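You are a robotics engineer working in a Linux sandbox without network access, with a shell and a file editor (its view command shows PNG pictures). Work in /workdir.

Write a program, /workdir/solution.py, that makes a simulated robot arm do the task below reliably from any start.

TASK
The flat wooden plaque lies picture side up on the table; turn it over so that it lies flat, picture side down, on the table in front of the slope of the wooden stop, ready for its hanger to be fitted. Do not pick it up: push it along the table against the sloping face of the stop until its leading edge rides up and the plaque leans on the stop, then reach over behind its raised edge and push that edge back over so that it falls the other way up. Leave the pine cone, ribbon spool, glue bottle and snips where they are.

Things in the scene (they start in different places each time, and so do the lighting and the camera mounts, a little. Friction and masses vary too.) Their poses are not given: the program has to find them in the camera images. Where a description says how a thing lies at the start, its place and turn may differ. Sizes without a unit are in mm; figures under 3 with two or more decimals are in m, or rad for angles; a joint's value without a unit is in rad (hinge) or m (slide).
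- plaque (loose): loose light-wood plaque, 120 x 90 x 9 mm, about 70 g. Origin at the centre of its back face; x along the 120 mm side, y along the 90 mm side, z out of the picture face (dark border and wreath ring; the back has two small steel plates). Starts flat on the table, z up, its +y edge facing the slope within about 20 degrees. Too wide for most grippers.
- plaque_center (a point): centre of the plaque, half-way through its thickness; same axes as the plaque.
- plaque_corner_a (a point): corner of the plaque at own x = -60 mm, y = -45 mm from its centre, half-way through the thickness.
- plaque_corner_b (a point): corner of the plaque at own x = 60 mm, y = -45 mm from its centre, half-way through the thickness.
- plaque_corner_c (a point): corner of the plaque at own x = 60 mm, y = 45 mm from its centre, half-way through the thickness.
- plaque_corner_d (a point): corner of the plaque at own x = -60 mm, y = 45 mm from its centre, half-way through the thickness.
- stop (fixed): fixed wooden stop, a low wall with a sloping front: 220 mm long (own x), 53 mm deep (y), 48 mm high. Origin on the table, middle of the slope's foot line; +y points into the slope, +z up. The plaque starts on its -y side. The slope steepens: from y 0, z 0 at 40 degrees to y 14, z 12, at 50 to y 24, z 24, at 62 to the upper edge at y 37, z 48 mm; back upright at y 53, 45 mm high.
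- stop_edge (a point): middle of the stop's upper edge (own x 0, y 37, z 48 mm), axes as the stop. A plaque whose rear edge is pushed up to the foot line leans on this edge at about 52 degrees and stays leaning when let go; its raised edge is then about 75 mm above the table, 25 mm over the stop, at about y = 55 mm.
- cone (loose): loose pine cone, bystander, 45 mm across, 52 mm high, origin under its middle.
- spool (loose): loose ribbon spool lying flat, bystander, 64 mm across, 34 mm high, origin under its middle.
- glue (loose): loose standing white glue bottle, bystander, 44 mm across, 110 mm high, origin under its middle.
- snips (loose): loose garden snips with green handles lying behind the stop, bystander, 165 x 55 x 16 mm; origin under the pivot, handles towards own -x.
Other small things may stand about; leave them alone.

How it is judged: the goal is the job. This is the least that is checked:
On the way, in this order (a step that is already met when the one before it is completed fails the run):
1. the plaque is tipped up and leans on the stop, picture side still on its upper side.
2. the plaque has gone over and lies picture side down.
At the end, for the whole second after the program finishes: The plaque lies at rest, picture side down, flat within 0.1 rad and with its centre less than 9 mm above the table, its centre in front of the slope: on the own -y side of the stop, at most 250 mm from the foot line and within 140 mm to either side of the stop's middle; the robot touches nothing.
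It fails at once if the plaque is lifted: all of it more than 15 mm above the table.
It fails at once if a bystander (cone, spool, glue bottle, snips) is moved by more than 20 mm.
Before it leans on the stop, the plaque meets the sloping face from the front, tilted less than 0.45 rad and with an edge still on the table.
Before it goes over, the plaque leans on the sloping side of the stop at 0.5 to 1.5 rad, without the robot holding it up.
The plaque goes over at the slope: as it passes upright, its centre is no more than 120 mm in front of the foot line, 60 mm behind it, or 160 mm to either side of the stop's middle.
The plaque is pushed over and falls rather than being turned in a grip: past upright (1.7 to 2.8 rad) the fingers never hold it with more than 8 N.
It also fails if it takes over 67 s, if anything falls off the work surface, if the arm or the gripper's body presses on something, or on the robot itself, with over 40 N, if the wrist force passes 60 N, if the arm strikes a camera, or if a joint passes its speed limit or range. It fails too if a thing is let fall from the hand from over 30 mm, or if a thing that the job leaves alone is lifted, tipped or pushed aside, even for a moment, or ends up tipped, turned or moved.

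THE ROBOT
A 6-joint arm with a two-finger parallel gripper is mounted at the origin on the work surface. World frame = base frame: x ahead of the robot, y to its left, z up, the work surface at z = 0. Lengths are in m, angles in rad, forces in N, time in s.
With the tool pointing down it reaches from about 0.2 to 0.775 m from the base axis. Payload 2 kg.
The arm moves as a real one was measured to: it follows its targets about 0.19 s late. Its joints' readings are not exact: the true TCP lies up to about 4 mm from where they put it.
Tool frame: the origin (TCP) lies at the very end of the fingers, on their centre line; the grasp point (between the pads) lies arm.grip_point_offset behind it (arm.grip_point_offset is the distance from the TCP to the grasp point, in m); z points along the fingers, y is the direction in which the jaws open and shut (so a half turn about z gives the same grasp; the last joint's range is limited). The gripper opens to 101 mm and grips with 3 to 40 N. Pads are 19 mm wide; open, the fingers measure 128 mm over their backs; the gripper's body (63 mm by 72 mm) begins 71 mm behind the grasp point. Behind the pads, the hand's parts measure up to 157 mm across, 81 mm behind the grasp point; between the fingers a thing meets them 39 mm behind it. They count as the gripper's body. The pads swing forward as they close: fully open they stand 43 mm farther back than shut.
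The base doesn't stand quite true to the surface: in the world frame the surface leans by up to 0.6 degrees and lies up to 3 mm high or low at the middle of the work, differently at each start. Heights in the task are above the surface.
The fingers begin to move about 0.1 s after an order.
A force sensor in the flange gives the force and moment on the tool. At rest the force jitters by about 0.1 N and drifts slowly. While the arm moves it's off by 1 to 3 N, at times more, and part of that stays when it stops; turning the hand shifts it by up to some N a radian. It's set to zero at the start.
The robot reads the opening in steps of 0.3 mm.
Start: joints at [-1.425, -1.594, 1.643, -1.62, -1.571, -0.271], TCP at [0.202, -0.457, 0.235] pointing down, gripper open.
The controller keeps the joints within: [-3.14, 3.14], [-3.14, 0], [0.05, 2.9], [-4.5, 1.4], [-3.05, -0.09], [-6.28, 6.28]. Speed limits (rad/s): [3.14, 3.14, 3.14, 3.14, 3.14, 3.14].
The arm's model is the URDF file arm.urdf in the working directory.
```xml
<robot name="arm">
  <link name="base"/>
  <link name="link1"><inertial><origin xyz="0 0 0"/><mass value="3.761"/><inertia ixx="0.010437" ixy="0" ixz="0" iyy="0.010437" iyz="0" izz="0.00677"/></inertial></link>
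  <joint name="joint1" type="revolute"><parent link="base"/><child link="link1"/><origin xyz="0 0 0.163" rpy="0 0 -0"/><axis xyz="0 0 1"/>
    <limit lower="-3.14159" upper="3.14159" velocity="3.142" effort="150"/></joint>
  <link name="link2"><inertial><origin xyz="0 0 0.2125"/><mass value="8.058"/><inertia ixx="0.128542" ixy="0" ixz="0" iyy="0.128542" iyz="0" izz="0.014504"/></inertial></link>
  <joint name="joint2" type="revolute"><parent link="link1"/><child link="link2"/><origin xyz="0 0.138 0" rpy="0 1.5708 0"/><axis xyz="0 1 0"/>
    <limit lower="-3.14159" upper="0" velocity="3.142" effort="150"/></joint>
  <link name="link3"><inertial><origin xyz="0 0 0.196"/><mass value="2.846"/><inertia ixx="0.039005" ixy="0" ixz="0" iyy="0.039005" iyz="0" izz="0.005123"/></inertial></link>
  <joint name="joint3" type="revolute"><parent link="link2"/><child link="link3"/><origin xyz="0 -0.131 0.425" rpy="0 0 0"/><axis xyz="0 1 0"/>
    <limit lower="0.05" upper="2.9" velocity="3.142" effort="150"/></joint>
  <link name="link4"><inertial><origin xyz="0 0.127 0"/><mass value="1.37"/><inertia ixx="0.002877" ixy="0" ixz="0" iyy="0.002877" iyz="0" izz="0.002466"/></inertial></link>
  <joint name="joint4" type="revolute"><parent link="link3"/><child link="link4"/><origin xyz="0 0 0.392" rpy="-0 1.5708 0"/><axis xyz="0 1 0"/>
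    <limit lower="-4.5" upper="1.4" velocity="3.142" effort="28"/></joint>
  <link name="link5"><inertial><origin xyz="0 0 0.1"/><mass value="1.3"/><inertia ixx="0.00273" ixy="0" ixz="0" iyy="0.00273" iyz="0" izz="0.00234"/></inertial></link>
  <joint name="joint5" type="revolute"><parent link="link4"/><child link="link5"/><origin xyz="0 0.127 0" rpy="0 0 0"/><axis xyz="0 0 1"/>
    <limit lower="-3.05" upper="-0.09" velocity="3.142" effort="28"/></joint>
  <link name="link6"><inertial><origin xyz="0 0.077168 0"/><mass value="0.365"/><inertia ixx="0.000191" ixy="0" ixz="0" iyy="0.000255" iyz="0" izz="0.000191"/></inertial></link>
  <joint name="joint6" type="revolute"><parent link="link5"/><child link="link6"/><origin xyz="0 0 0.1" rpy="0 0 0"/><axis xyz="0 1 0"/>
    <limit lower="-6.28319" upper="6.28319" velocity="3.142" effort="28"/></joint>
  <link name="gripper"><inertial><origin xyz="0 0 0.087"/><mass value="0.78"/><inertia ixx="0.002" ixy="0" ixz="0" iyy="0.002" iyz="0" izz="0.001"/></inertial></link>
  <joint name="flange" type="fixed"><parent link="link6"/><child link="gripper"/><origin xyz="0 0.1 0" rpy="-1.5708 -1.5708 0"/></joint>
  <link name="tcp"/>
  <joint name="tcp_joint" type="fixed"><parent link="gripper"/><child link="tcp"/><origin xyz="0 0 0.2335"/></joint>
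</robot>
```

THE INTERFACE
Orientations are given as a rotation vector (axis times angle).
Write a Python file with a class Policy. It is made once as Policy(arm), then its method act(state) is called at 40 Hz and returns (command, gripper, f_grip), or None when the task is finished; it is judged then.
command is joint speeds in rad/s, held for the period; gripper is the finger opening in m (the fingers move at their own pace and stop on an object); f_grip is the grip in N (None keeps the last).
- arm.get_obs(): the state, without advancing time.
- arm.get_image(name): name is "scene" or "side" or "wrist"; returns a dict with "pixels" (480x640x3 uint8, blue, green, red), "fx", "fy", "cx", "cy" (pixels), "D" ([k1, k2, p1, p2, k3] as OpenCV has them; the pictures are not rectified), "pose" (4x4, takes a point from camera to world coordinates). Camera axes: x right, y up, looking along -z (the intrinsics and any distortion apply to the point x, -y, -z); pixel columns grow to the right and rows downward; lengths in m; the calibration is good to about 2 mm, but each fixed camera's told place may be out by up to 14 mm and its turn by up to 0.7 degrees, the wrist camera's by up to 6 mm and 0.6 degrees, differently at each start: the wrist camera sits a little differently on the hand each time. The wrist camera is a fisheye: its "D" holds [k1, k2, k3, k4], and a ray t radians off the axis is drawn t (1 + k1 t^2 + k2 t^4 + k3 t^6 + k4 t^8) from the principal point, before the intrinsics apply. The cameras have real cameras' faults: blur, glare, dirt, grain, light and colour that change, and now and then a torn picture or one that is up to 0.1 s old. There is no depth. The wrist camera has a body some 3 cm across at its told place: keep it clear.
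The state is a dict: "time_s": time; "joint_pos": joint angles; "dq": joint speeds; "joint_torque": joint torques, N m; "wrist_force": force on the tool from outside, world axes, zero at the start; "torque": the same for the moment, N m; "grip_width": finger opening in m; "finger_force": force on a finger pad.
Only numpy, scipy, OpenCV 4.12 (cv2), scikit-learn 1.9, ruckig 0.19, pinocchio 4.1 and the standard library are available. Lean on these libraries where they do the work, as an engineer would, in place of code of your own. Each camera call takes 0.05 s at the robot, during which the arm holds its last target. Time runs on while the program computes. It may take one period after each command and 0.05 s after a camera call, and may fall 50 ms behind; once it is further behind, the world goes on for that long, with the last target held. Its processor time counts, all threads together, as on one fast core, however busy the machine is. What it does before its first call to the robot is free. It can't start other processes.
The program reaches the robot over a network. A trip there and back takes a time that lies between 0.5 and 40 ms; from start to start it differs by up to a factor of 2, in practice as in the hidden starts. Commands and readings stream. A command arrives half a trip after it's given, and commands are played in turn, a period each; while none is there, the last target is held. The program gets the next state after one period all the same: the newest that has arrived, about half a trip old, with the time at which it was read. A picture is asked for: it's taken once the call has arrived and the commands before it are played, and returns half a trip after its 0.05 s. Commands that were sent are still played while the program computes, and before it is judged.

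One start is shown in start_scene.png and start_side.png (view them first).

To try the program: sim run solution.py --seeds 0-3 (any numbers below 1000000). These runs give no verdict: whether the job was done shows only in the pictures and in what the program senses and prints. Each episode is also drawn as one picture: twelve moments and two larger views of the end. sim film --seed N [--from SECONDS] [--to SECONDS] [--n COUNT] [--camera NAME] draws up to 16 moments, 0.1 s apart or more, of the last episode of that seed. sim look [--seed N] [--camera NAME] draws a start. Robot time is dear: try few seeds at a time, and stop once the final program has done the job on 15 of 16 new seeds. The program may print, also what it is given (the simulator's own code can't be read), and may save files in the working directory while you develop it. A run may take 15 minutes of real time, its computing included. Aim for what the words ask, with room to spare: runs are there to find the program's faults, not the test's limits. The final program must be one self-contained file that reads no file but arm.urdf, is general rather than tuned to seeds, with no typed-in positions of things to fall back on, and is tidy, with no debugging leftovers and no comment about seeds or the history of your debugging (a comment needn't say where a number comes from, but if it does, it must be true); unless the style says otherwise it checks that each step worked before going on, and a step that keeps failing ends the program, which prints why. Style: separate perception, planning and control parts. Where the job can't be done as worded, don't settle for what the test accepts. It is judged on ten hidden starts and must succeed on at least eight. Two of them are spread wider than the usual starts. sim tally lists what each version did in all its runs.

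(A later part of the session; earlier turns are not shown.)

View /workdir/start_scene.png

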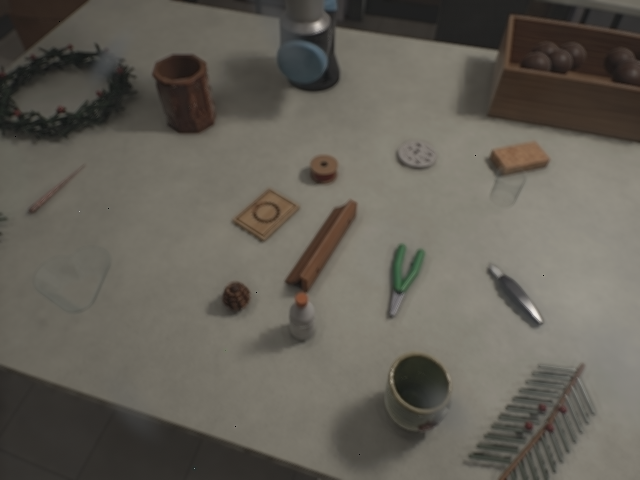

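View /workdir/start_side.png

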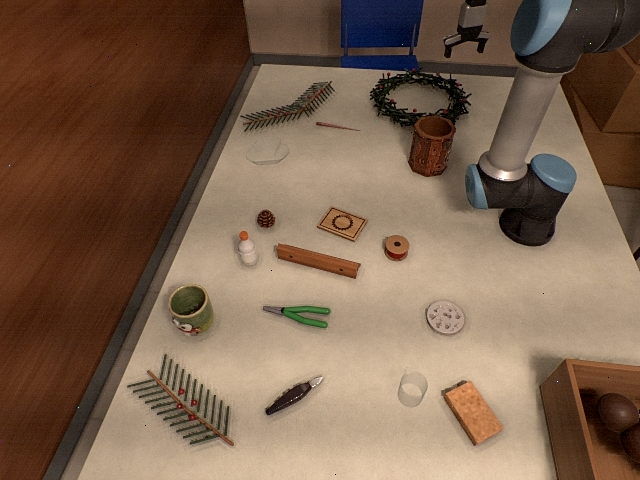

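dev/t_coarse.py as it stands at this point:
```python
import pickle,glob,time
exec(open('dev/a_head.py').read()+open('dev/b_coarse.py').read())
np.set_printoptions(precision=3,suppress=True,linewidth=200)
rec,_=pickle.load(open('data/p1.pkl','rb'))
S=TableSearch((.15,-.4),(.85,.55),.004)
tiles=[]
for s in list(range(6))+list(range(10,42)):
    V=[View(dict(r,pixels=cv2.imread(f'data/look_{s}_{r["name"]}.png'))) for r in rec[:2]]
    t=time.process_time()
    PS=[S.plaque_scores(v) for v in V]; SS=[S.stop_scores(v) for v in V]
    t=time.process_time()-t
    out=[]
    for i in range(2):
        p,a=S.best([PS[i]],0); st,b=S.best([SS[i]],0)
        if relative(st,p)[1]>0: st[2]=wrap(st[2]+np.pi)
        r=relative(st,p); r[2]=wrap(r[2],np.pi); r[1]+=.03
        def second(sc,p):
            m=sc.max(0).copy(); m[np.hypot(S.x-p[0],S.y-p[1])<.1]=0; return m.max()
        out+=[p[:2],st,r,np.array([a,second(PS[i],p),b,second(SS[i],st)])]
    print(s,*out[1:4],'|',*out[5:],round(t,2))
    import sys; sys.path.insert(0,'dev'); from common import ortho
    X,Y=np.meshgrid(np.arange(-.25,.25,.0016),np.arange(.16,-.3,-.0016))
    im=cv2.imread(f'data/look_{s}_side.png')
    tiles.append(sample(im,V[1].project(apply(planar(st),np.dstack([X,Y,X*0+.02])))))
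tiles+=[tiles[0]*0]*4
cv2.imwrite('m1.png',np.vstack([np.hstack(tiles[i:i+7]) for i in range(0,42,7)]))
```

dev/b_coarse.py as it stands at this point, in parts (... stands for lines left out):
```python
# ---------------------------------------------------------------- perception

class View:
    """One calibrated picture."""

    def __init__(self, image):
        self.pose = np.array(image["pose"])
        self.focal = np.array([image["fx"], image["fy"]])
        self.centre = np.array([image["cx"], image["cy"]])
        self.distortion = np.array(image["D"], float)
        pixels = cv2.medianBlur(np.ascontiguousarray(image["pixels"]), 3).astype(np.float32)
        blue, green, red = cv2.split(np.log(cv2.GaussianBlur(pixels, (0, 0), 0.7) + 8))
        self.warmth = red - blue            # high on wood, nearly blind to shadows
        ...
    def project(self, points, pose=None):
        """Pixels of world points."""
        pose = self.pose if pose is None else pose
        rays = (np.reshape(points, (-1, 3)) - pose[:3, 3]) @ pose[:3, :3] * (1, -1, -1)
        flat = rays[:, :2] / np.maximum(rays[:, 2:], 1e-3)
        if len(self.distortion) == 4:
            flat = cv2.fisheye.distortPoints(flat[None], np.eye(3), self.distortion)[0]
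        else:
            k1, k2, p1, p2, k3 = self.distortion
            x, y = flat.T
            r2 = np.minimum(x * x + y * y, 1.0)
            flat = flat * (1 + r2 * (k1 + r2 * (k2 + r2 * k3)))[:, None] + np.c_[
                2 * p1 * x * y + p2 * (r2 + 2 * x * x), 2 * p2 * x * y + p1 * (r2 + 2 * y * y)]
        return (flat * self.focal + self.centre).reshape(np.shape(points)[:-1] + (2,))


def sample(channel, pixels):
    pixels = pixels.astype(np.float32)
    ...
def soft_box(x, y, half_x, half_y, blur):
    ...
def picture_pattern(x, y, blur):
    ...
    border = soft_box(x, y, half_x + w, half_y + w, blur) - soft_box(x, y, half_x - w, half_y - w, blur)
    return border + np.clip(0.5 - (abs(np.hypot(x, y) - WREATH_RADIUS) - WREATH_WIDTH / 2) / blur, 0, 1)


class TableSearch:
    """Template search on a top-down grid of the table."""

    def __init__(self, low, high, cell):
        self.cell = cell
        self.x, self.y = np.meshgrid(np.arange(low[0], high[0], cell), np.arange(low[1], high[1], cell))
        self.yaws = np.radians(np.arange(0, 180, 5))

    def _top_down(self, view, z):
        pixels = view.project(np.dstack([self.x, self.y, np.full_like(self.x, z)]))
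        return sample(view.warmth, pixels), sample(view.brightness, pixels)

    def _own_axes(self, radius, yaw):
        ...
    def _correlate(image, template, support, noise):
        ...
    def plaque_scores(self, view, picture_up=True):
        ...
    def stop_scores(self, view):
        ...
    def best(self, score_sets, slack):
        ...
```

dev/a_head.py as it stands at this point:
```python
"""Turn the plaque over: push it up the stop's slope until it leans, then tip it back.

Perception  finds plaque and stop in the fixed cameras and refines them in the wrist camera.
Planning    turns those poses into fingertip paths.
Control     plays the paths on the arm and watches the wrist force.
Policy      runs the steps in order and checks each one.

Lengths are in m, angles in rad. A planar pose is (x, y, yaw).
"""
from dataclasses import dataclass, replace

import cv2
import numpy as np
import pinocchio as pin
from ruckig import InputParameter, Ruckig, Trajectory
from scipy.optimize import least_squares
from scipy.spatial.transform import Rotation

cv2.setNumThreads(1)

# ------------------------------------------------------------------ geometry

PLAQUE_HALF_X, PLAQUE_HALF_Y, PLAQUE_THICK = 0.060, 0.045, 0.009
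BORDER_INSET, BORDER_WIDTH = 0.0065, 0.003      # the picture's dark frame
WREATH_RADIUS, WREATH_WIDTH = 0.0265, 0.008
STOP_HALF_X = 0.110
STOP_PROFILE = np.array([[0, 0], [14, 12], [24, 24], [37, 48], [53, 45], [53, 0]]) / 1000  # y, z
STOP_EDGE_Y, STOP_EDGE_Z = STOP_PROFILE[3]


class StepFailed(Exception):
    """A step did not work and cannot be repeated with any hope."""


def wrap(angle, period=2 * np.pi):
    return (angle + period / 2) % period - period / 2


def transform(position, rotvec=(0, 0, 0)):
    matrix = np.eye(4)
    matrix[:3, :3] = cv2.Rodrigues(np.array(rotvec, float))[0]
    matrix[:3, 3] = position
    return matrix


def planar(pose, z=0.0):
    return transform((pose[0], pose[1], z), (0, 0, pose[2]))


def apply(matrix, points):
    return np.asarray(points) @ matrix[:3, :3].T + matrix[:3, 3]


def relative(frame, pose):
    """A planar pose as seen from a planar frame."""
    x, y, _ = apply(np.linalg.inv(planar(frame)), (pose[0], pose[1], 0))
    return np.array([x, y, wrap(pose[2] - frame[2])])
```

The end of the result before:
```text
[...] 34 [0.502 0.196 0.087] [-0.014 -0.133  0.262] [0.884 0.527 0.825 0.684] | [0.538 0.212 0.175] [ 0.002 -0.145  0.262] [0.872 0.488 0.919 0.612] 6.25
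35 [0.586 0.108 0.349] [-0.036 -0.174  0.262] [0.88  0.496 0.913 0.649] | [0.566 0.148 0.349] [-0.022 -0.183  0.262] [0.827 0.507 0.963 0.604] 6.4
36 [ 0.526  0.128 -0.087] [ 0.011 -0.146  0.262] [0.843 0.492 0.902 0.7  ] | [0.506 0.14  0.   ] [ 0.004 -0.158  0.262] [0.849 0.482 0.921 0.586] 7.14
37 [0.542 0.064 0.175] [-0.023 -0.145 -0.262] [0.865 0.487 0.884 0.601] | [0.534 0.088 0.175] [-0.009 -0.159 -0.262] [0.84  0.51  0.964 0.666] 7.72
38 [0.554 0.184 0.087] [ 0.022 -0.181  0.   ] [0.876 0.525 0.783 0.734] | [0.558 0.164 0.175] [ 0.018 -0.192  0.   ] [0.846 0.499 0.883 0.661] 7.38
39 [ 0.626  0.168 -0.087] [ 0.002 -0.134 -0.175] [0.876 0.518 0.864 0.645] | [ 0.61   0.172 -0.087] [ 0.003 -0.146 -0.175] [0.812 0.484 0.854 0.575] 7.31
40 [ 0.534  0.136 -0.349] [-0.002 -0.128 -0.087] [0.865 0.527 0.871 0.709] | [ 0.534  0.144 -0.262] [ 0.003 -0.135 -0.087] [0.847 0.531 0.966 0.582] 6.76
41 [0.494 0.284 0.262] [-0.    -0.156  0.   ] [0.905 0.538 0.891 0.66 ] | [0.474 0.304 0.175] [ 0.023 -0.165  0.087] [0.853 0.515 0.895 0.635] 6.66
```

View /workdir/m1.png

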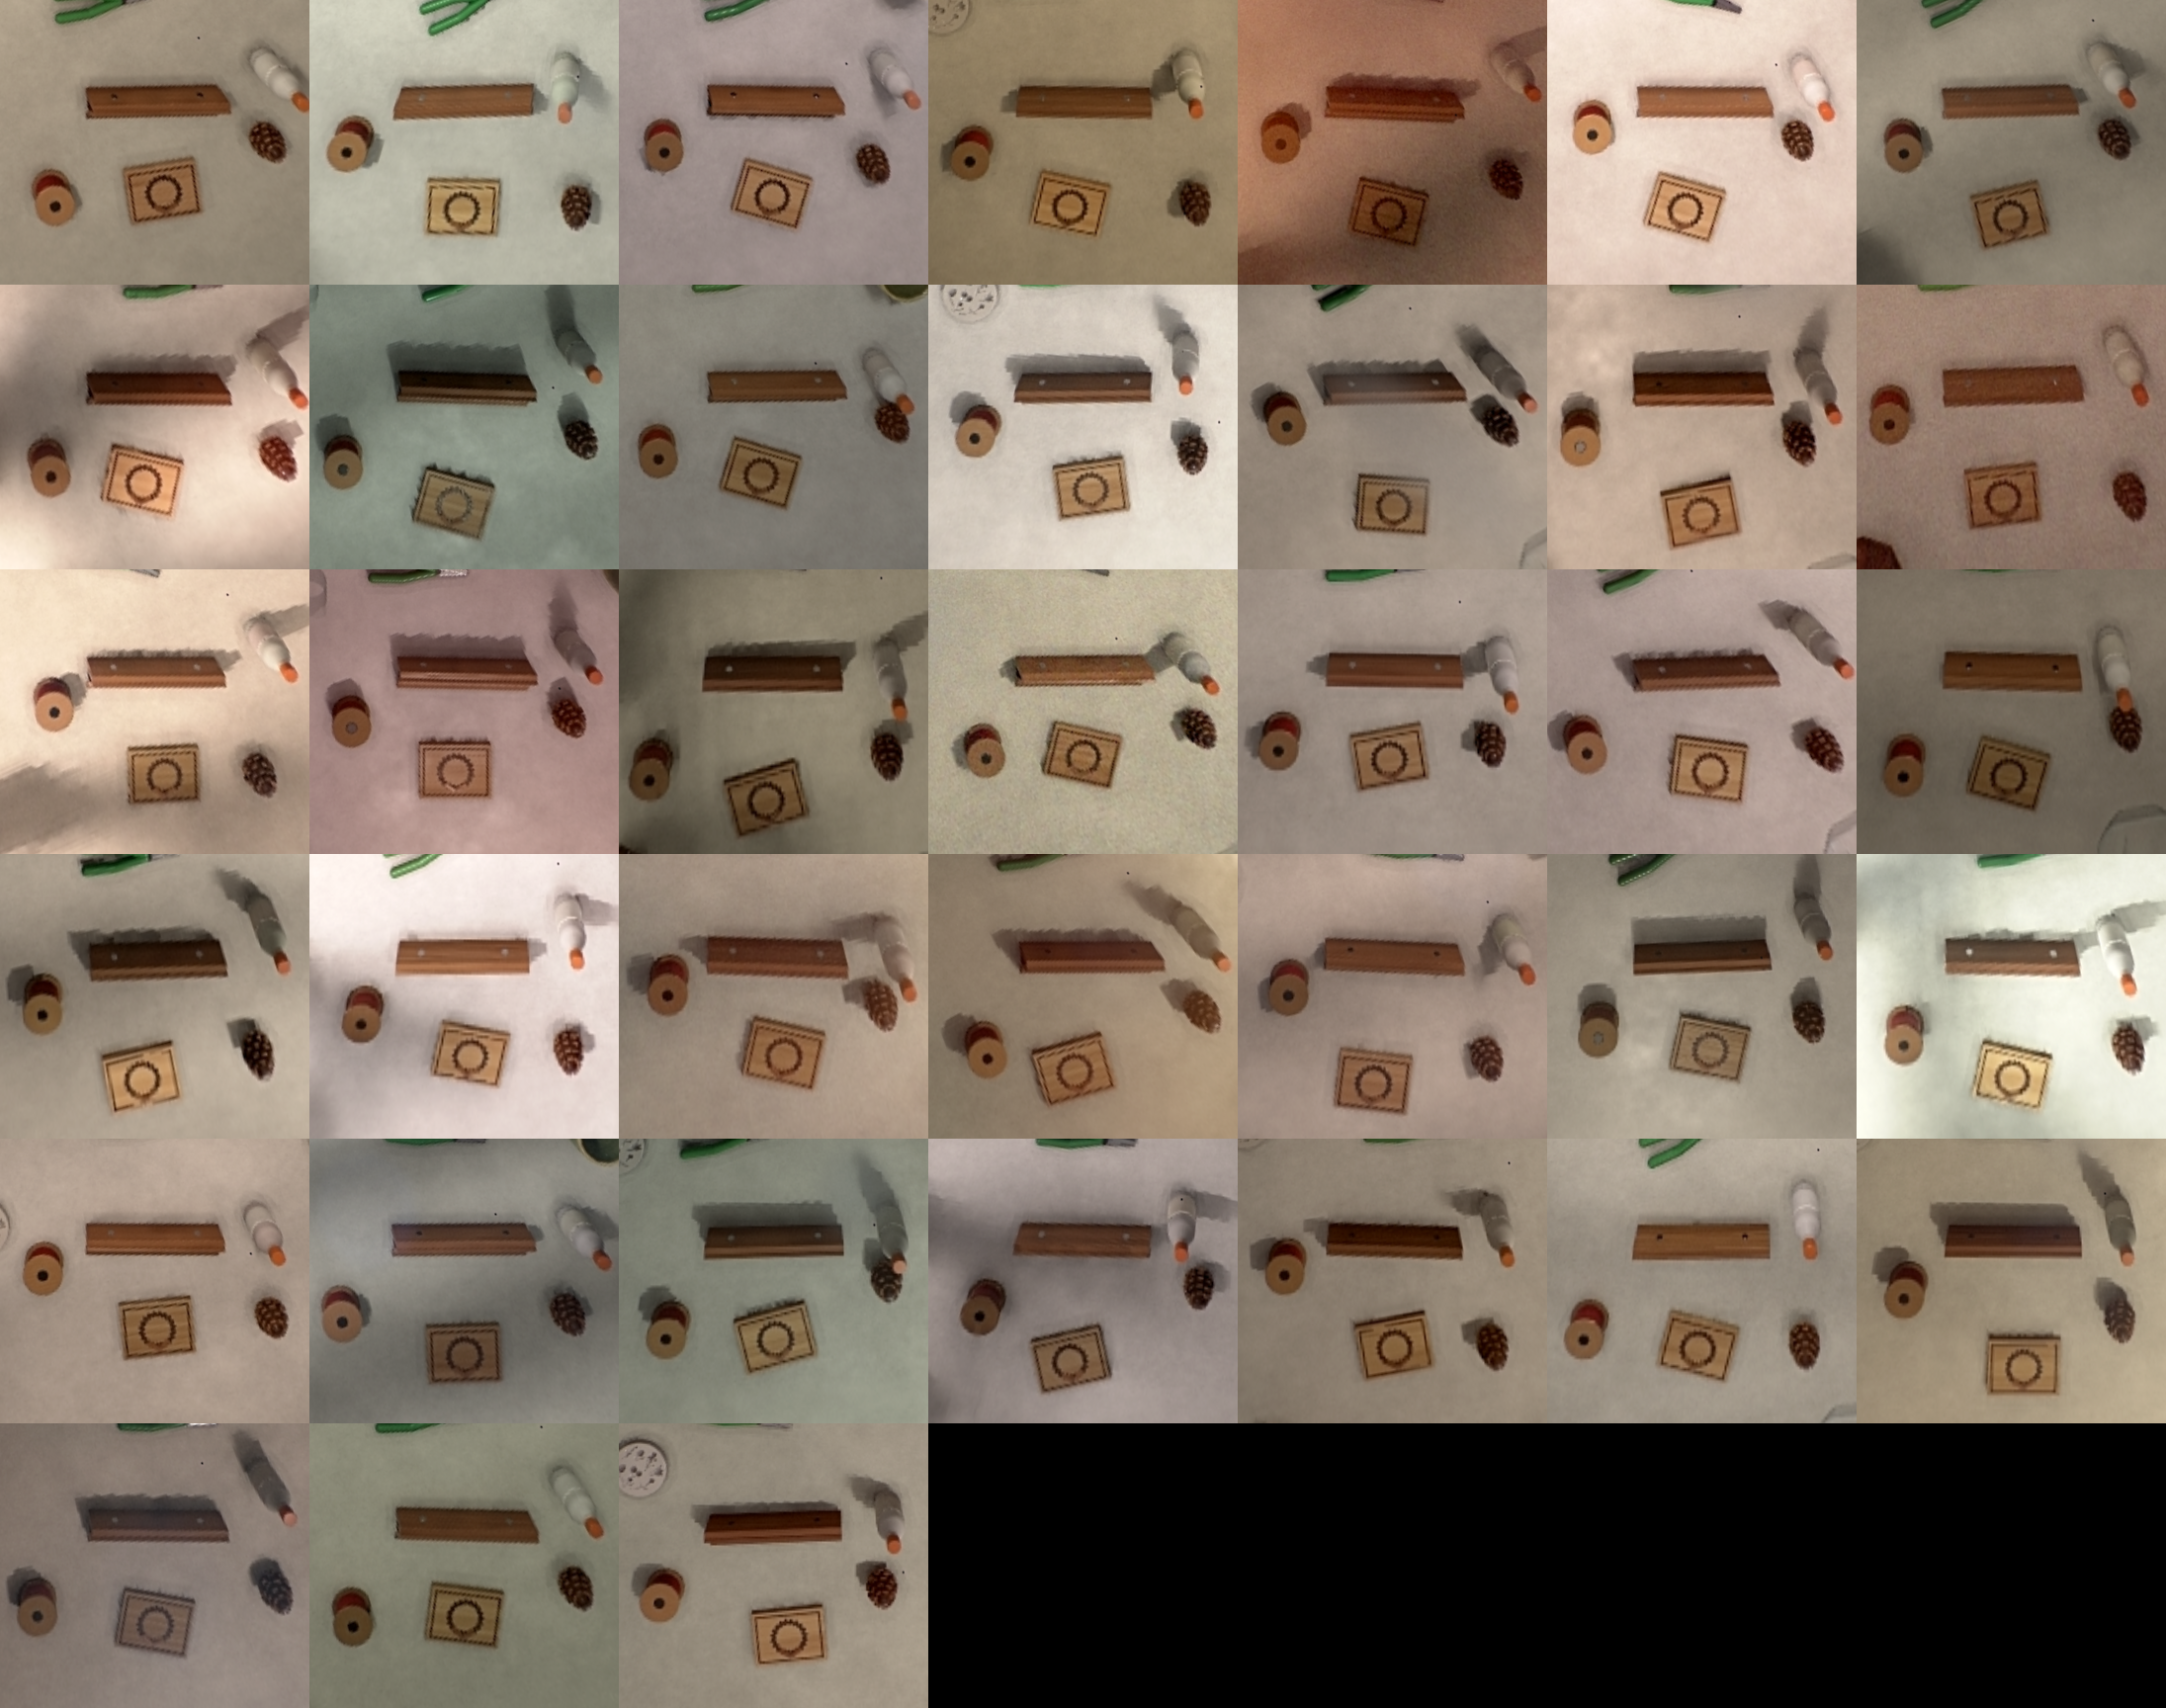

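```bash
cd /workdir; python - <<'E'
s=open('dev/b_coarse.py').read()
s=s.replace('''    def __init__(self, low, high, cell):
        self.cell = cell
        self.x, self.y = np.meshgrid(np.arange(low[0], high[0], cell), np.arange(low[1], high[1], cell))
        self.yaws = np.radians(np.arange(0, 180, 5))
''','''    def __init__(self, centre, radius, cell, yaws):
        self.cell, self.yaws = cell, yaws
        steps = np.arange(-radius, radius, cell)
        self.x, self.y = np.meshgrid(centre[0] + steps, centre[1] + steps)
''')
s=s.replace('''    """One calibrated picture."""

    def __init__(self, image):
''','''    """One calibrated picture; rows from last_row down are hidden by the hand."""

    def __init__(self, image, last_row=None):
        self.size = np.array([image["pixels"].shape[1], last_row or image["pixels"].shape[0]])
''')
s=s.replace('''np.shape(points)[:-1] + (2,))
''','''np.shape(points)[:-1] + (2,))

    def contains(self, pixels, margin):
        return np.all((pixels > margin) & (pixels < self.size - margin), axis=-1)
''')
open('dev/b_coarse.py','w').write(s)
s=open('dev/a_head.py').read()
s=s.replace("from scipy.spatial.transform import Rotation\n","")
open('dev/a_head.py','w').write(s)
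E
cat > dev/c_fine.py <<'E'
def yaws_around(yaw, spread_deg, step_deg):
    return yaw + np.radians(np.arange(-spread_deg, spread_deg + 0.1, step_deg))


def find_roughly(views):
    """Planar poses of plaque and stop from the fixed cameras, anywhere within the arm's reach."""
    search = TableSearch((0.45, 0.05), 0.50, 0.006, yaws_around(0, 85, 10))
    plaque, plaque_score = search.best([search.plaque_scores(v) for v in views], slack=0.018)
    search = TableSearch(plaque, 0.42, 0.007, yaws_around(plaque[2], 48, 8))
    body, stop_score = search.best([search.stop_scores(v) for v in views], slack=0.021)
    if plaque_score < 0.55 or stop_score < 0.6:
        return None
    if relative(body, plaque)[1] > 0:       # the slope faces the plaque, the plaque's +y the slope
        plaque[2], body[2] = wrap(plaque[2] + np.pi), wrap(body[2] + np.pi)
    return plaque, foot_of(body)


def foot_of(body):
    """The stop's pose, given that of the middle of its body."""
    return np.r_[apply(planar(body), (0, -0.028, 0))[:2], body[2]]


def find_plaque_near(view, guess, picture_up=True):
    search = TableSearch(guess, 0.16, 0.003, yaws_around(guess[2], 32, 4))
    return search.best([search.plaque_scores(view, picture_up)], slack=0)[0]


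def find_stop_near(view, guess):
    search = TableSearch(guess, 0.20, 0.004, yaws_around(guess[2], 9, 3))
    return foot_of(search.best([search.stop_scores(view)], slack=0)[0])


@dataclass(frozen=True)
class Body:
    """A prism along its own x axis. pose is (x, y, yaw, z, tilt), tilted about profile[0]."""
    profile: np.ndarray
    half_x: float
    pose: np.ndarray
    use_outline: bool = True
    use_border: bool = False
    tilt_sigma: float = 0.003

    def frame(self):
        pivot = np.r_[0, self.profile[0]]
        return planar(self.pose, self.pose[3]) @ transform(pivot, (self.pose[4], 0, 0)) @ transform(-pivot)

    def outline(self, eye):
        """The edges between a face turned towards the eye and one turned away."""
        eye = apply(np.linalg.inv(self.frame()), eye)
        ends = np.roll(self.profile, -1, axis=0)
        seen = [(b - a)[0] * (eye[1:] - a)[1] > (b - a)[1] * (eye[1:] - a)[0]
                for a, b in zip(self.profile, ends)]
        edges = []
        for i, (a, b) in enumerate(zip(self.profile, ends)):
            if seen[i] != seen[i - 1]:
                edges.append((np.r_[-self.half_x, a], np.r_[self.half_x, a]))
            edges += [(np.r_[x, a], np.r_[x, b]) for x in (-self.half_x, self.half_x)
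                      if seen[i] != (eye[0] / x > 1)]
        return edges

    def marks(self, eye):
        """Points on the lines to look for, the lines' directions, and which are dark lines."""
        lines = [(a, b, False) for a, b in self.outline(eye)] if self.use_outline else []
        if self.use_border:
            x, y = PLAQUE_HALF_X - BORDER_INSET, PLAQUE_HALF_Y - BORDER_INSET
            corners = np.array([[-x, -y, 0], [x, -y, 0], [x, y, 0], [-x, y, 0]]) + (0, 0, PLAQUE_THICK)
            lines += [(corners[i - 1], corners[i], True) for i in range(4)]
        rows = []
        for a, b, dark in lines:
            length = np.linalg.norm(b - a)
            rows += [np.r_[a + (b - a) * s / length, (b - a) / length, dark]
                     for s in np.arange(0.005, length - 0.004, 0.005)]
        rows = np.array(rows)
        return rows[:, :3], rows[:, 3:6], rows[:, 6] > 0


def stop_body(pose):
    return Body(STOP_PROFILE, STOP_HALF_X, np.r_[pose[:3], 0, 0])


def plaque_body(pose, z=0.0, tilt=0.0, **options):
    profile = np.array([[-1, 0], [-1, 1], [1, 1], [1, 0]]) * (PLAQUE_HALF_Y, PLAQUE_THICK)
    return Body(profile, PLAQUE_HALF_X, np.r_[pose[:3], z, tilt], **options)


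class EdgeFit:
    """Fits bodies to the lines in wrist pictures, and with them the camera's seat on the hand."""

    MOUNT_SIGMA = np.array([0.003] * 3 + [0.005] * 3)
    PIXEL_SIGMA = 1.5
    STEP = 0.5      # pixels between samples across a line

    def __init__(self):
        self.mount = np.zeros(6)

    def camera(self, view, mount=None):
        mount = self.mount if mount is None else mount
        return view.pose @ transform(mount[:3], mount[3:])

    def _match(self, view, body, reach):
        """Search across each expected line: own points, line normals, pixels found, contrast."""
        camera, frame = self.camera(view), body.frame()
        points, directions, dark = body.marks(camera[:3, 3])
        pixels = view.project(apply(frame, points), camera)
        along = view.project(apply(frame, points + 0.001 * directions), camera) - pixels
        along /= np.linalg.norm(along, axis=1, keepdims=True)
        normals = along[:, ::-1] * (1, -1)
        middle = view.project(apply(frame, np.r_[0, body.profile.mean(axis=0)]), camera)
        normals *= np.sign(((pixels - middle) * normals).sum(axis=1, keepdims=True))

        gap = 6
        offsets = np.arange(-reach / self.STEP - gap, reach / self.STEP + gap + 1) * self.STEP
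        across = pixels[:, None] + offsets[None, :, None] * normals[:, None]
        warmth, brightness = (np.mean([sample(channel, across + s * along[:, None]) for s in (-2, 0, 2)], axis=0)
                              for channel in (view.warmth, view.brightness))
        step_down = warmth[:, gap - 3:-gap - 3] - warmth[:, gap + 3:-gap + 3]
        valley = np.minimum(brightness[:, :-2 * gap], brightness[:, 2 * gap:]) - brightness[:, gap:-gap]
        response, offsets = np.where(dark[:, None], valley, step_down), offsets[gap:-gap]
        best = (response * (1 - 0.4 * (offsets / reach) ** 2)).argmax(axis=1)
        found = pixels + offsets[best, None] * normals
        contrast = response[np.arange(len(best)), best]
        visible = view.contains(pixels, 5)
        return points[visible], normals[visible], found[visible], contrast[visible]

    def fit(self, views, bodies, calibrate=False):
        """The fitted bodies, and for each the share of its lines that the pictures confirm."""
        sigma = np.concatenate([self.MOUNT_SIGMA * (1 if calibrate else 1e-3)]
                               + [(0.05, 0.05, 0.5, 0.004, b.tilt_sigma) for b in bodies])
        prior = np.concatenate([self.mount] + [b.pose for b in bodies])

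        def unpack(scaled):
            values = prior + scaled * sigma
            return values[:6], [replace(b, pose=p) for b, p in zip(bodies, values[6:].reshape(-1, 5))]

        def errors(scaled, matches):
            mount, moved = unpack(scaled)
            frames = [b.frame() for b in moved]
            return [((view.project(apply(frames[k], points), self.camera(view, mount)) - found) * normals).sum(axis=1)
                    for view, k, points, normals, found, _ in matches]

        def residuals(scaled, matches, strong):
            error = np.concatenate(errors(scaled, matches))[strong] / self.PIXEL_SIGMA
            return np.r_[np.sign(error) * np.sqrt(np.log1p(error ** 2)), scaled]     # Cauchy loss

        scaled, moved = np.zeros(len(prior)), bodies
        for reach in (14, 10, 6, 4):
            matches = [(view, k) + self._match(view, body, reach) for view in views for k, body in enumerate(moved)]
            matches = [m for m in matches if len(m[2])]
            if not matches:
                return bodies, np.zeros(len(bodies))
            strong = np.concatenate([m[5] for m in matches]) > 0.04
            scaled = least_squares(residuals, scaled, args=(matches, strong), method="lm",
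                                   ftol=1e-3, max_nfev=10 * len(scaled)).x
            self.mount, moved = unpack(scaled)
        confirmed = strong & (abs(np.concatenate(errors(scaled, matches))) < 1.5)
        owner = np.concatenate([np.full(len(m[2]), m[1]) for m in matches])
        return moved, np.array([confirmed[owner == k].sum() / max((owner == k).sum(), 40) for k in range(len(bodies))])

    def picture_likeness(self, view, plaque):
        """Correlation of the plaque's upper face with the picture's border and wreath."""
        x, y = np.meshgrid(np.arange(-0.057, 0.0571, 0.001), np.arange(-0.042, 0.0421, 0.001))
        points = apply(plaque.frame(), np.dstack([x, y, np.full_like(x, PLAQUE_THICK)]))
        seen = sample(view.brightness, view.project(points, self.camera(view)))
        return float(np.corrcoef(-seen.ravel(), picture_pattern(x, y, 0.002).ravel())[0, 1])


E
cat > dev/d_rest.py <<'E'
# ------------------------------------------------------------------ planning

OPEN, PUSH_OPENING = 0.101, 0.060
PAD_HALF_WIDTH = 0.0095
CAMERA_AHEAD = 0.09             # the wrist camera stands this far along the tool's x axis
SURVEY_Z, HOVER_Z = 0.21, 0.10
TIP_CLEARANCE = 0.002           # fingertips over the table while pushing
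FOOT_GAP = 0.002                # where the plaque's rear edge stops, before the foot line
RUN_UP = 0.018                  # fingers come down this far from the edge they will push


def fingertip_setback(opening):
    """How far the fingertips stand behind the TCP: they swing on a 55 mm link."""
    link, shut = 0.055, 0.058
    return link * (np.sqrt(1 - shut ** 2) - np.sqrt(1 - (shut + opening / 2 / link) ** 2))


def lean_angle(rear_y):
    """Tilt of a plaque on the stop's upper edge with its rear edge at the stop's own y."""
    return np.arctan2(STOP_EDGE_Z, STOP_EDGE_Y - rear_y)


class Planner:
    """Paths as rows of (x, y, z, yaw) of the TCP. It works in the stop's frame, with the
    jaws along the edge being pushed, so that both fingers bear on it with their sides."""

    def __init__(self, stop):
        self.stop = stop[:3]
        self.touches = []       # (own y, TCP height with the fingertips on the table)

    def waypoint(self, x, y, z, turn=0.0):
        return np.r_[apply(planar(self.stop), (x, y, z)), self.stop[2] + np.pi / 2 + turn]

    def world_pose(self, x, y, turn=0.0):
        return np.r_[apply(planar(self.stop), (x, y, 0))[:2], self.stop[2] + turn]

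    def survey_from_side(self, plaque):
        return self.waypoint(0, relative(self.stop, plaque)[1] / 2, SURVEY_Z, -np.pi / 2)

    def survey_from_front(self):
        return self.waypoint(0, 0.02 - CAMERA_AHEAD, SURVEY_Z)

    def add_touch(self, position):
        self.touches.append((relative(self.stop, position)[1], position[2]))

    def table_z(self, y):
        """TCP height at which the fingertips meet the table."""
        if not self.touches:
            return -fingertip_setback(PUSH_OPENING)
        return np.interp(y, *np.array(sorted(self.touches)).T)

    def _behind(self, plaque, distance):
        """Own x, y and turn of the fingers at a distance from the plaque's rear edge."""
        return np.r_[apply(planar(plaque), (0, -PLAQUE_HALF_Y - PAD_HALF_WIDTH - distance, 0))[:2], plaque[2]]

    def touch_spots(self, plaque):
        """Where to feel for the table: at the foot line if there is room, and behind the plaque."""
        own = relative(self.stop, plaque)
        leading_y = own[1] + PLAQUE_HALF_Y * np.cos(own[2]) + PLAQUE_HALF_X * abs(np.sin(own[2]))
        spots = [self._behind(own, RUN_UP)]
        if leading_y < -2 * PAD_HALF_WIDTH - 0.012:
            spots.insert(0, np.array([own[0], max(leading_y / 2, -0.022), 0]))
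        return spots

    def push(self, plaque):
        """Steer the plaque square to the slope and towards its middle, then drive it up."""
        start = relative(self.stop, plaque)
        square_y = max(-PLAQUE_HALF_Y - 0.008, start[1] + 0.02)
        drift = 0.25 * (square_y - start[1])
        lane = start[0] - np.clip(start[0], -drift, drift)
        if abs(lane) > STOP_HALF_X - 0.035 or abs(start[2]) > 0.7:
            raise StepFailed("the plaque is too far aside or askew to be pushed onto the slope")
        rows = [self._behind(start, RUN_UP)]
        rows += [self._behind(pose, 0) for pose in np.linspace(start, (lane, square_y, 0), 12)]
        overhang = PLAQUE_THICK * np.sin(lean_angle(-FOOT_GAP))
        rows.append((lane, -FOOT_GAP - overhang - PAD_HALF_WIDTH, 0))
        return lane, [self.waypoint(x, y, self.table_z(y) + TIP_CLEARANCE, turn) for x, y, turn in rows]

    def release(self, lane):
        y = -0.035
        return [self.waypoint(lane, y, self.table_z(y) + z) for z in (2 * TIP_CLEARANCE, 0.02, HOVER_Z)]

    def tip(self, lane, rear_y):
        """The way down behind the raised edge, and the stroke that takes it over.

        The fingers rise a little faster than the edge, so that their friction lifts it and the
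        rear edge is not driven away from the stop."""
        length, lean, floor = 2 * PLAQUE_HALF_Y, lean_angle(rear_y), self.table_z(0)
        angles = np.linspace(lean, np.pi / 2, 10)
        first_z = max(length * np.sin(lean) - 0.018, STOP_EDGE_Z + 0.004)
        reach_down = np.linspace(length * np.sin(lean) - first_z, 0.010, len(angles))
        rows = np.c_[rear_y + length * np.cos(angles) + PAD_HALF_WIDTH, length * np.sin(angles) - reach_down]
        behind = rows[0, 0] + 0.014
        approach = [(behind, HOVER_Z + 0.01), (behind, first_z)]
        stroke = [(rows[0, 0] + 0.002, first_z), *rows[1:], rows[-1] - (0.032, 0)]
        return [[self.waypoint(lane, y, floor + z) for y, z in part] for part in (approach, stroke)]


# ------------------------------------------------------------------- control

PERIOD = 0.025
ARM_LAG = 0.19
JOINT_LOW = np.array([-3.14, -3.14, 0.05, -4.5, -3.05, -6.28])
JOINT_HIGH = np.array([3.14, 0.0, 2.9, 1.4, -0.09, 6.28])
JOINT_SPEED = 2.2


class Controller:
    """Moves the downward-pointing hand. Its motions are generators of joint speeds."""

    TURN_RADIUS = 0.2       # a radian of yaw counts as this much path

    def __init__(self):
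        self.model = pin.buildModelFromUrdf("arm.urdf")
        self.data = self.model.createData()
        self.tcp = self.model.getFrameId("tcp")
        self.opening = OPEN
        self.state = self.joint_target = self.target = None
        self.forces = []

    def update(self, state):
        self.state = state
        self.forces = self.forces[-11:] + [np.array(state["wrist_force"])]
        if self.joint_target is None:
            self.joint_target = np.array(state["joint_pos"], float)
            self.target = self.position()

    def tool_pose(self, joints=None):
        joints = np.array(self.state["joint_pos"]) if joints is None else joints
        pin.framesForwardKinematics(self.model, self.data, joints)
        return self.data.oMf[self.tcp].homogeneous.copy()

    def position(self):
        pose = self.tool_pose()
        return np.r_[pose[:3, 3], np.arctan2(pose[1, 0], pose[0, 0])]

    def force(self, samples=2):
        return np.mean(self.forces[-samples:], axis=0)

    def _joints_for(self, waypoint, joints):
        goal = transform(waypoint[:3], (0, 0, waypoint[3])) @ np.diag([1.0, -1, -1, 1])
        for _ in range(20):
            error = pin.log6(pin.SE3(np.linalg.inv(self.tool_pose(joints)) @ goal)).vector
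            if np.linalg.norm(error) < 1e-6 and np.all((JOINT_LOW < joints) & (joints < JOINT_HIGH)):
                return joints
            jacobian = pin.computeFrameJacobian(self.model, self.data, joints, self.tcp, pin.LOCAL)
            joints = joints + np.linalg.solve(jacobian, error)
        raise StepFailed(f"the hand cannot reach {np.round(waypoint, 3)}")

    def wait(self, seconds):
        for _ in range(round(seconds / PERIOD)):
            yield np.zeros(6)

    def settle(self):
        for _ in range(40):
            yield np.zeros(6)
            if abs(self.joint_target - self.state["joint_pos"]).max() < 4e-4:
                break
        yield from self.wait(0.1)

    def follow(self, path, speed, force_limit=25.0):
        """Run along the waypoints. If the force changes by the limit, halt and return False."""
        rows = np.vstack([self.target, path])
        rows[:, 3] = np.unwrap(rows[:, 3])
        lengths = np.r_[0, np.linalg.norm(np.diff(rows, axis=0) * (1, 1, 1, self.TURN_RADIUS), axis=1).cumsum()]
        request, profile = InputParameter(1), Trajectory(1)
        request.current_position, request.target_position = [0.0], [lengths[-1]]
        request.max_velocity, request.max_acceleration, request.max_jerk = [speed], [0.7], [4.0]
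        Ruckig(1).calculate(request, profile)
        rest_force = self.force(8)
        for t in np.arange(PERIOD, profile.duration + PERIOD, PERIOD):
            if np.linalg.norm(self.force() - rest_force) > force_limit:
                return False
            distance = profile.at_time(min(t, profile.duration))[0][0]
            self.target = np.array([np.interp(distance, lengths, column) for column in rows.T])
            speeds = (self._joints_for(self.target, self.joint_target) - self.joint_target) / PERIOD
            speeds /= max(1.0, abs(speeds).max() / JOINT_SPEED)
            self.joint_target = self.joint_target + speeds * PERIOD
            yield speeds
        return True

    def move(self, path, speed=0.25, force_limit=25.0):
        """A motion that should meet nothing."""
        if not (yield from self.follow(path, speed, force_limit)):
            yield from self.yield_to_contact()
            raise StepFailed("the hand met something on its way")

    def yield_to_contact(self):
        """Take back the part of the target that the arm has not yet followed."""
        yield from self.follow([self.position()], 0.05, np.inf)

    def touch_down(self, depth):
        """Lower the hand until it meets the table; returns the TCP's position there."""
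        yield from self.settle()
        if (yield from self.follow([self.target - (0, 0, depth, 0)], 0.004, 5.0)):
            raise StepFailed("the fingers found no table")
        contact = self.position()
        yield from self.follow([contact + (0, 0, TIP_CLEARANCE, 0)], 0.05, np.inf)
        return contact


# -------------------------------------------------------------------- policy

class Policy:
    TIME_LIMIT = 65.0
    ATTEMPT_TIME = 22.0     # a new attempt needs about this long
    CONFIRMED = 0.55        # share of a body's lines that a fit must find in the pictures
    PICTURE = 0.45          # likeness above which the picture side is the one in sight

    def __init__(self, arm):
        self.arm = arm
        self.control = Controller()
        self.fitter = EdgeFit()
        self.planner = None
        self.table_height = 0.0     # as the wrist camera sees it
        self.steps = self._job()

    def act(self, state):
        self.control.update(state)
        if state["time_s"] > self.TIME_LIMIT:
            print("Gave up: out of time.")
            return None
        speeds = next(self.steps, None)
        return None if speeds is None else (speeds, self.control.opening, 40.0)

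    def _job(self):
        try:
            plaque = yield from self._survey()
            lane = yield from self._push(plaque)
            leaning = yield from self._check_leaning(lane)
            yield from self._tip(leaning)
            yield from self._check_flat(lane)
        except StepFailed as failure:
            print(f"Gave up: {failure}.")

    def _look_from(self, waypoint):
        control = self.control
        yield from control.move([waypoint], 0.4)
        yield from control.settle()
        view = View(self.arm.get_image("wrist"))
        fingertips = (PAD_HALF_WIDTH + 0.006, 0, -fingertip_setback(control.state["grip_width"]))
        view.size[1] = view.project(apply(control.tool_pose(), fingertips))[1]
        return view

    def _survey(self):
        for _ in range(3):
            found = find_roughly([View(self.arm.get_image(name)) for name in ("scene", "side")])
            if found:
                break
            yield from self.control.wait(0.2)
        else:
            raise StepFailed("the fixed cameras show no plaque in front of a stop")
        plaque, stop = found
        print('rough', plaque, stop, self.control.state['time_s'])
        rough = Planner(stop)
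        views = [(yield from self._look_from(rough.survey_from_side(plaque)))]
        plaque, stop = find_plaque_near(views[0], plaque), find_stop_near(views[0], stop)
        print('near', plaque, stop)
        rough = Planner(stop)
        views.append((yield from self._look_from(rough.survey_from_front())))
        self.control.opening = PUSH_OPENING
        views.append((yield from self._look_from(rough.waypoint(0, -0.04, HOVER_Z))))
        (plaque, stop), shares = self.fitter.fit(views, [plaque_body(plaque, use_border=True), stop_body(stop)], calibrate=True)
        print('fine', plaque.pose, stop.pose, shares, self.fitter.mount, self.control.state['time_s'])
        if min(shares) < self.CONFIRMED:
            raise StepFailed("fit")
        self.planner, self.table_height = Planner(stop.pose), stop.pose[3]
        return plaque.pose[:3]

    def _push(self, plaque):
        control, planner = self.control, self.planner
        for x, y, turn in planner.touch_spots(plaque):
            margin = 0.006 if planner.touches else 0.012
            above = planner.waypoint(x, y, planner.table_z(y) + 0.035, turn)
            yield from control.move([control.target * (1, 1, 0, 1) + (0, 0, max(control.target[2], above[2]), 0)])
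            yield from control.move([above])
            yield from control.move([planner.waypoint(x, y, planner.table_z(y) + margin, turn)], 0.06)
            planner.add_touch((yield from control.touch_down(2 * margin)))
        print('touch', planner.touches, control.state['time_s'])
        lane, path = planner.push(plaque)
        yield from control.settle()
        yield from control.move(path[:-1], 0.05, 15)
        yield from control.move(path[-1:], 0.03, 15)
        yield from control.settle()
        self.arm.get_image("wrist")
        back, *up = planner.release(lane)
        yield from control.move([back], 0.02)
        yield from control.move(up)
        return lane

    def _check_leaning(self, lane):
        planner = self.planner
        view = yield from self._look_from(planner.waypoint(lane, -0.05, 0.15))
        guess = plaque_body(planner.world_pose(lane, PLAQUE_HALF_Y - FOOT_GAP), self.table_height, lean_angle(-FOOT_GAP),
                            use_outline=False, use_border=True, tilt_sigma=0.2)
        (plaque,), (share,) = self.fitter.fit([view], [guess])
        own = relative(planner.stop, plaque.pose)
        print('lean', own - (0, PLAQUE_HALF_Y, 0), plaque.pose[3:], lean_angle(own[1] - PLAQUE_HALF_Y), share, self.fitter.picture_likeness(view, plaque), lane, self.control.state['time_s'])
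        if share < self.CONFIRMED:
            raise StepFailed("lean")
        return own[0], own[1] - PLAQUE_HALF_Y

    def _tip(self, leaning):
        approach, stroke = self.planner.tip(*leaning)
        yield from self.control.move(approach[:1])
        yield from self.control.move(approach[1:], 0.06, 12)
        yield from self.control.move(stroke, 0.035, 12)
        yield from self.control.wait(0.5)

    def _check_flat(self, lane):
        planner = self.planner
        view = yield from self._look_from(planner.waypoint(lane, -0.06, 0.18))
        pose = find_plaque_near(view, planner.world_pose(lane, -0.06), picture_up=False)
        (plaque,), (share,) = self.fitter.fit([view], [plaque_body(pose, self.table_height)])
        print('flat', relative(planner.stop, pose), relative(planner.stop, plaque.pose), plaque.pose[3:], share, self.fitter.picture_likeness(view, plaque), self.control.state['time_s'])
E
cat > dev/z_debug.py <<'E'

import pickle, time as _t
np.set_printoptions(precision=4, suppress=True, linewidth=200)
_P = Policy
class _Arm:
    def __init__(s, arm, pol): s.arm=arm; s.rec=[]; s.pol=pol
    def get_image(s, n):
        im = s.arm.get_image(n); c=s.pol.control
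        s.rec.append(dict(im, name=n, T=c.tool_pose(), w=c.state['grip_width'], t=c.state['time_s'])); return im
class Policy(_P):
    def __init__(s, arm):
        super().__init__(_Arm(arm, s)); s.log=[]
    def act(s, st):
        try: r = super().act(st)
        except Exception:
            import traceback; print(traceback.format_exc()); r=None
        s.log.append(np.r_[st['time_s'], s.control.position(), s.control.target, st['wrist_force'], st['grip_width']])
        if r is None:
            name='data/run_%d.pkl' % (int(s.arm.rec[0]['pose'][0,3]*1e7)%1000000); print(name)
            pickle.dump((s.arm.rec, np.array(s.log), s.fitter.mount, s.planner and s.planner.stop), open(name,'wb'))
        return r
E
cat > dev/build.sh <<'E'
cd /workdir; cat dev/a_head.py dev/b_coarse.py dev/c_fine.py dev/d_rest.py > solution.py; cat solution.py dev/z_debug.py > dev/dbg.py
E
sh dev/build.sh
cat > dev/t_fit.py <<'E'
import pickle,time,sys
sys.path.insert(0,'.')
from solution import *
np.set_printoptions(precision=4,suppress=True,linewidth=200)
rec,_=pickle.load(open('data/p1.pkl','rb'))
t=time.process_time()
p,s=find_roughly([View(r) for r in rec[:2]]); print(p,s,time.process_time()-t)
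V=[View(r,255) for r in rec if r['name']=='wrist'][1:]
t=time.process_time()
p,s=find_plaque_near(V[0],p),find_stop_near(V[0],s); print(p,s,time.process_time()-t)
F=EdgeFit();t=time.process_time()
B,sh=F.fit(V,[plaque_body(p,use_border=True),stop_body(s)],True); print([b.pose for b in B],sh,F.mount,time.process_time()-t,F.picture_likeness(V[0],B[0]))
O=[]
for r,v in zip([r for r in rec if r['name']=='wrist'][1:],V):
    im=cv2.resize(r['pixels'],None,fx=2,fy=2,interpolation=cv2.INTER_CUBIC)
    for b in B:
        for u in v.project(apply(b.frame(),b.marks(v.pose[:3,3])[0]),F.camera(v)): cv2.circle(im,tuple(np.round(u*2+.5).astype(int)),1,(255,0,0),-1)
    O.append(im[:600])
cv2.imwrite('m1.png',np.vstack([O[0],O[2],O[3]]))
E
python dev/t_fit.py
```

View /workdir/m1.png

```text
[ 0.55    0.027  -0.2618] [ 0.5846  0.1552 -0.4014] 2.2033784180000002
[ 0.555  0.026 -0.192] [ 0.579   0.1489 -0.3491] 0.797873246
[array([ 0.5619,  0.027 , -0.1913, -0.0103, -0.0022]), array([ 0.5856,  0.147 , -0.3293,  0.003 ,  0.0006])] [0.6609 0.9724] [-0.001   0.0004  0.0047  0.0076 -0.001  -0.0052] 0.6721849149999999 0.57329587251376
```

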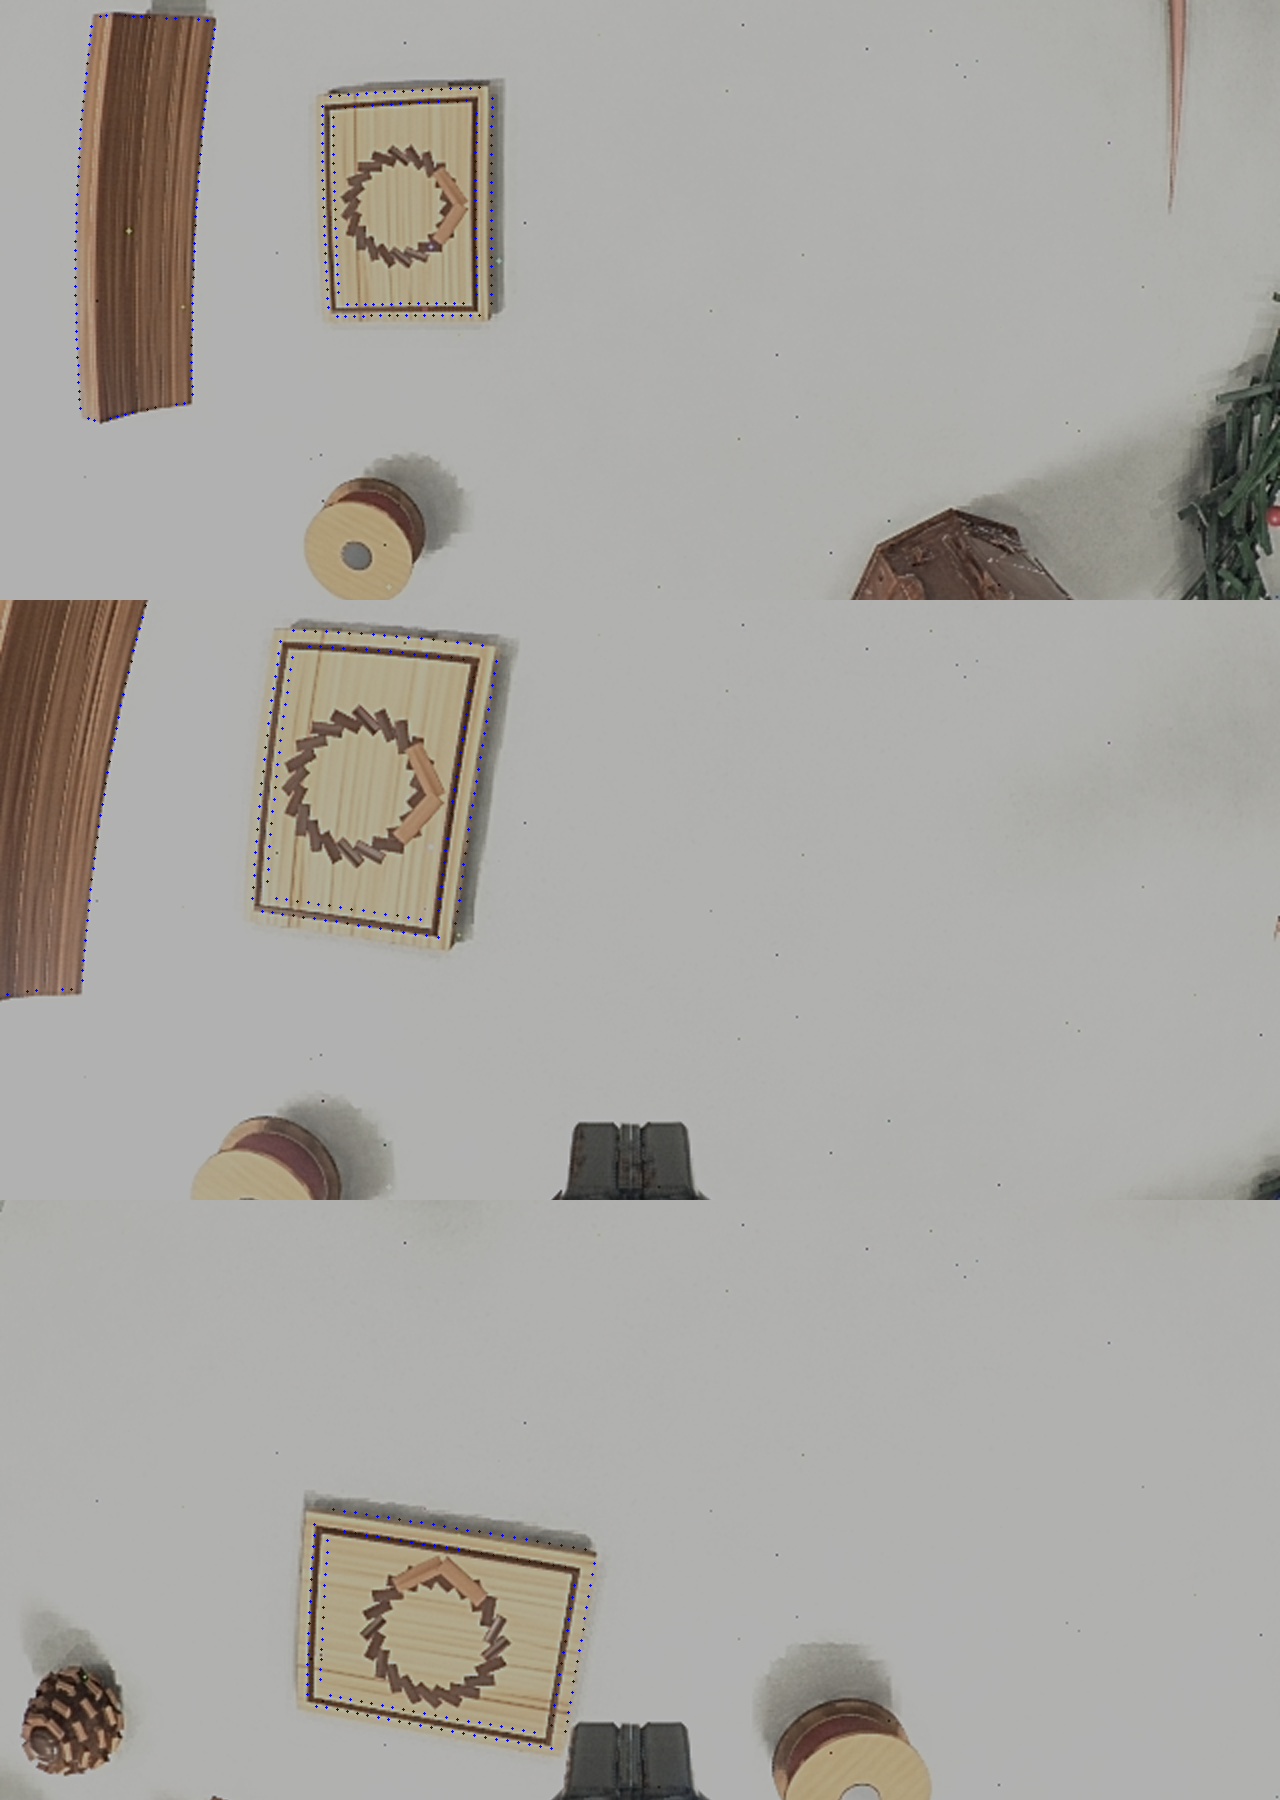

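```bash
cd /workdir; python - <<'E'
s=open('dev/c_fine.py').read()
s=s.replace('''    use_outline: bool = True
    use_border: bool = False
''','''    picture_up: bool = False
''')
a=s.index('    def marks('); b=s.index('def stop_body')
s=s[:a]+'''    def marks(self, eye):
        """Points and directions of the lines to look for: the picture's border, else the outline."""
        if self.picture_up:
            half = (PLAQUE_HALF_X - BORDER_INSET, PLAQUE_HALF_Y - BORDER_INSET, PLAQUE_THICK)
            corners = np.array([[-1, -1, 1], [1, -1, 1], [1, 1, 1], [-1, 1, 1]]) * half
            lines = [(corners[i - 1], corners[i]) for i in range(4)]
        else:
            lines = self.outline(eye)
        points, directions = [], []
        for a, b in lines:
            length = np.linalg.norm(b - a)
            for s in np.arange(0.005, length - 0.004, 0.004):
                points.append(a + (b - a) * s / length)
                directions.append((b - a) / length)
        return np.array(points), np.array(directions)


'''+s[b:]
s=s.replace("points, directions, dark = body","points, directions = body")
a=s.index('        warmth, brightness = (np.mean'); b=s.index('        best = (response')
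s=s[:a]+'''        channel = view.brightness if body.picture_up else view.warmth
        profile = np.mean([sample(channel, across + s * along[:, None]) for s in (-2, 0, 2)], axis=0)
        if body.picture_up:     # a dark line
            response = (profile[:, :-2 * gap] + profile[:, 2 * gap:]) / 2 - profile[:, gap:-gap]
        else:                   # a step from wood to table
            response = profile[:, gap - 3:-gap - 3] - profile[:, gap + 3:-gap + 3]
        offsets = offsets[gap:-gap]
'''+s[b:]
open('dev/c_fine.py','w').write(s)
E
sed -i 's/use_outline=False, //; s/use_border=/picture_up=/' dev/d_rest.py dev/t_fit.py; sh dev/build.sh
cat >> dev/t_fit.py <<'E'
for r,v in zip([r for r in rec if r['name']=='wrist'][1:],V):
  x,y=np.meshgrid(np.arange(-.07,.0701,.00025),np.arange(-.055,.0551,.00025))
  uv=v.project(apply(B[0].frame(),np.dstack([x,y,x*0+.009])),F.camera(v))
  br,wa=sample(v.brightness,uv),sample(v.warmth,uv)
  for ax,c,h in ((0,x[0],.06),(1,y[:,0],.045)):
    sel=(slice(120,-120),slice(None)) if ax==0 else (slice(None),slice(120,-120))
    b_,w_=br[sel].mean(ax),abs(np.gradient(wa[sel].mean(ax)))
    print([ (round(c[m][b_[m].argmin()]*1e3,2), round(c[n][w_[n].argmax()]*1e3,2)) for sg in (-1,1) for m,n in [(abs(c*sg-h+.0065)<.004,abs(c*sg-h-.001)<.0035)]])
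E
python dev/t_fit.py | sed 's/np.float64//g'
```

```text
[ 0.55    0.027  -0.2618] [ 0.5846  0.1552 -0.4014] 2.1358940299999998
[ 0.555  0.026 -0.192] [ 0.579   0.1489 -0.3491] 0.6731217529999998
[array([ 0.5605,  0.0242, -0.1906,  0.    ,  0.0007]), array([ 0.5846,  0.1459, -0.3321, -0.0006,  0.0006])] [1. 1.] [-0.0012  0.0034  0.0018  0.002  -0.0035 -0.0058] 0.4057022650000004 0.8969594674583552
[((-53.25), (-60.0)), ((53.5), (60.5))]
[((-38.25), (-46.75)), ((38.75), (45.25))]
[((-53.0), (-59.75)), ((53.75), (59.75))]
[((-38.25), (-46.5)), ((38.5), (44.75))]
[((-53.75), (-60.75)), ((53.25), (61.25))]
[((-38.75), (-47.0)), ((38.25), (44.75))]
[((-53.25), (-60.0)), ((53.5), (59.75))]
[((-38.75), (-47.75)), ((38.0), (44.25))]
```

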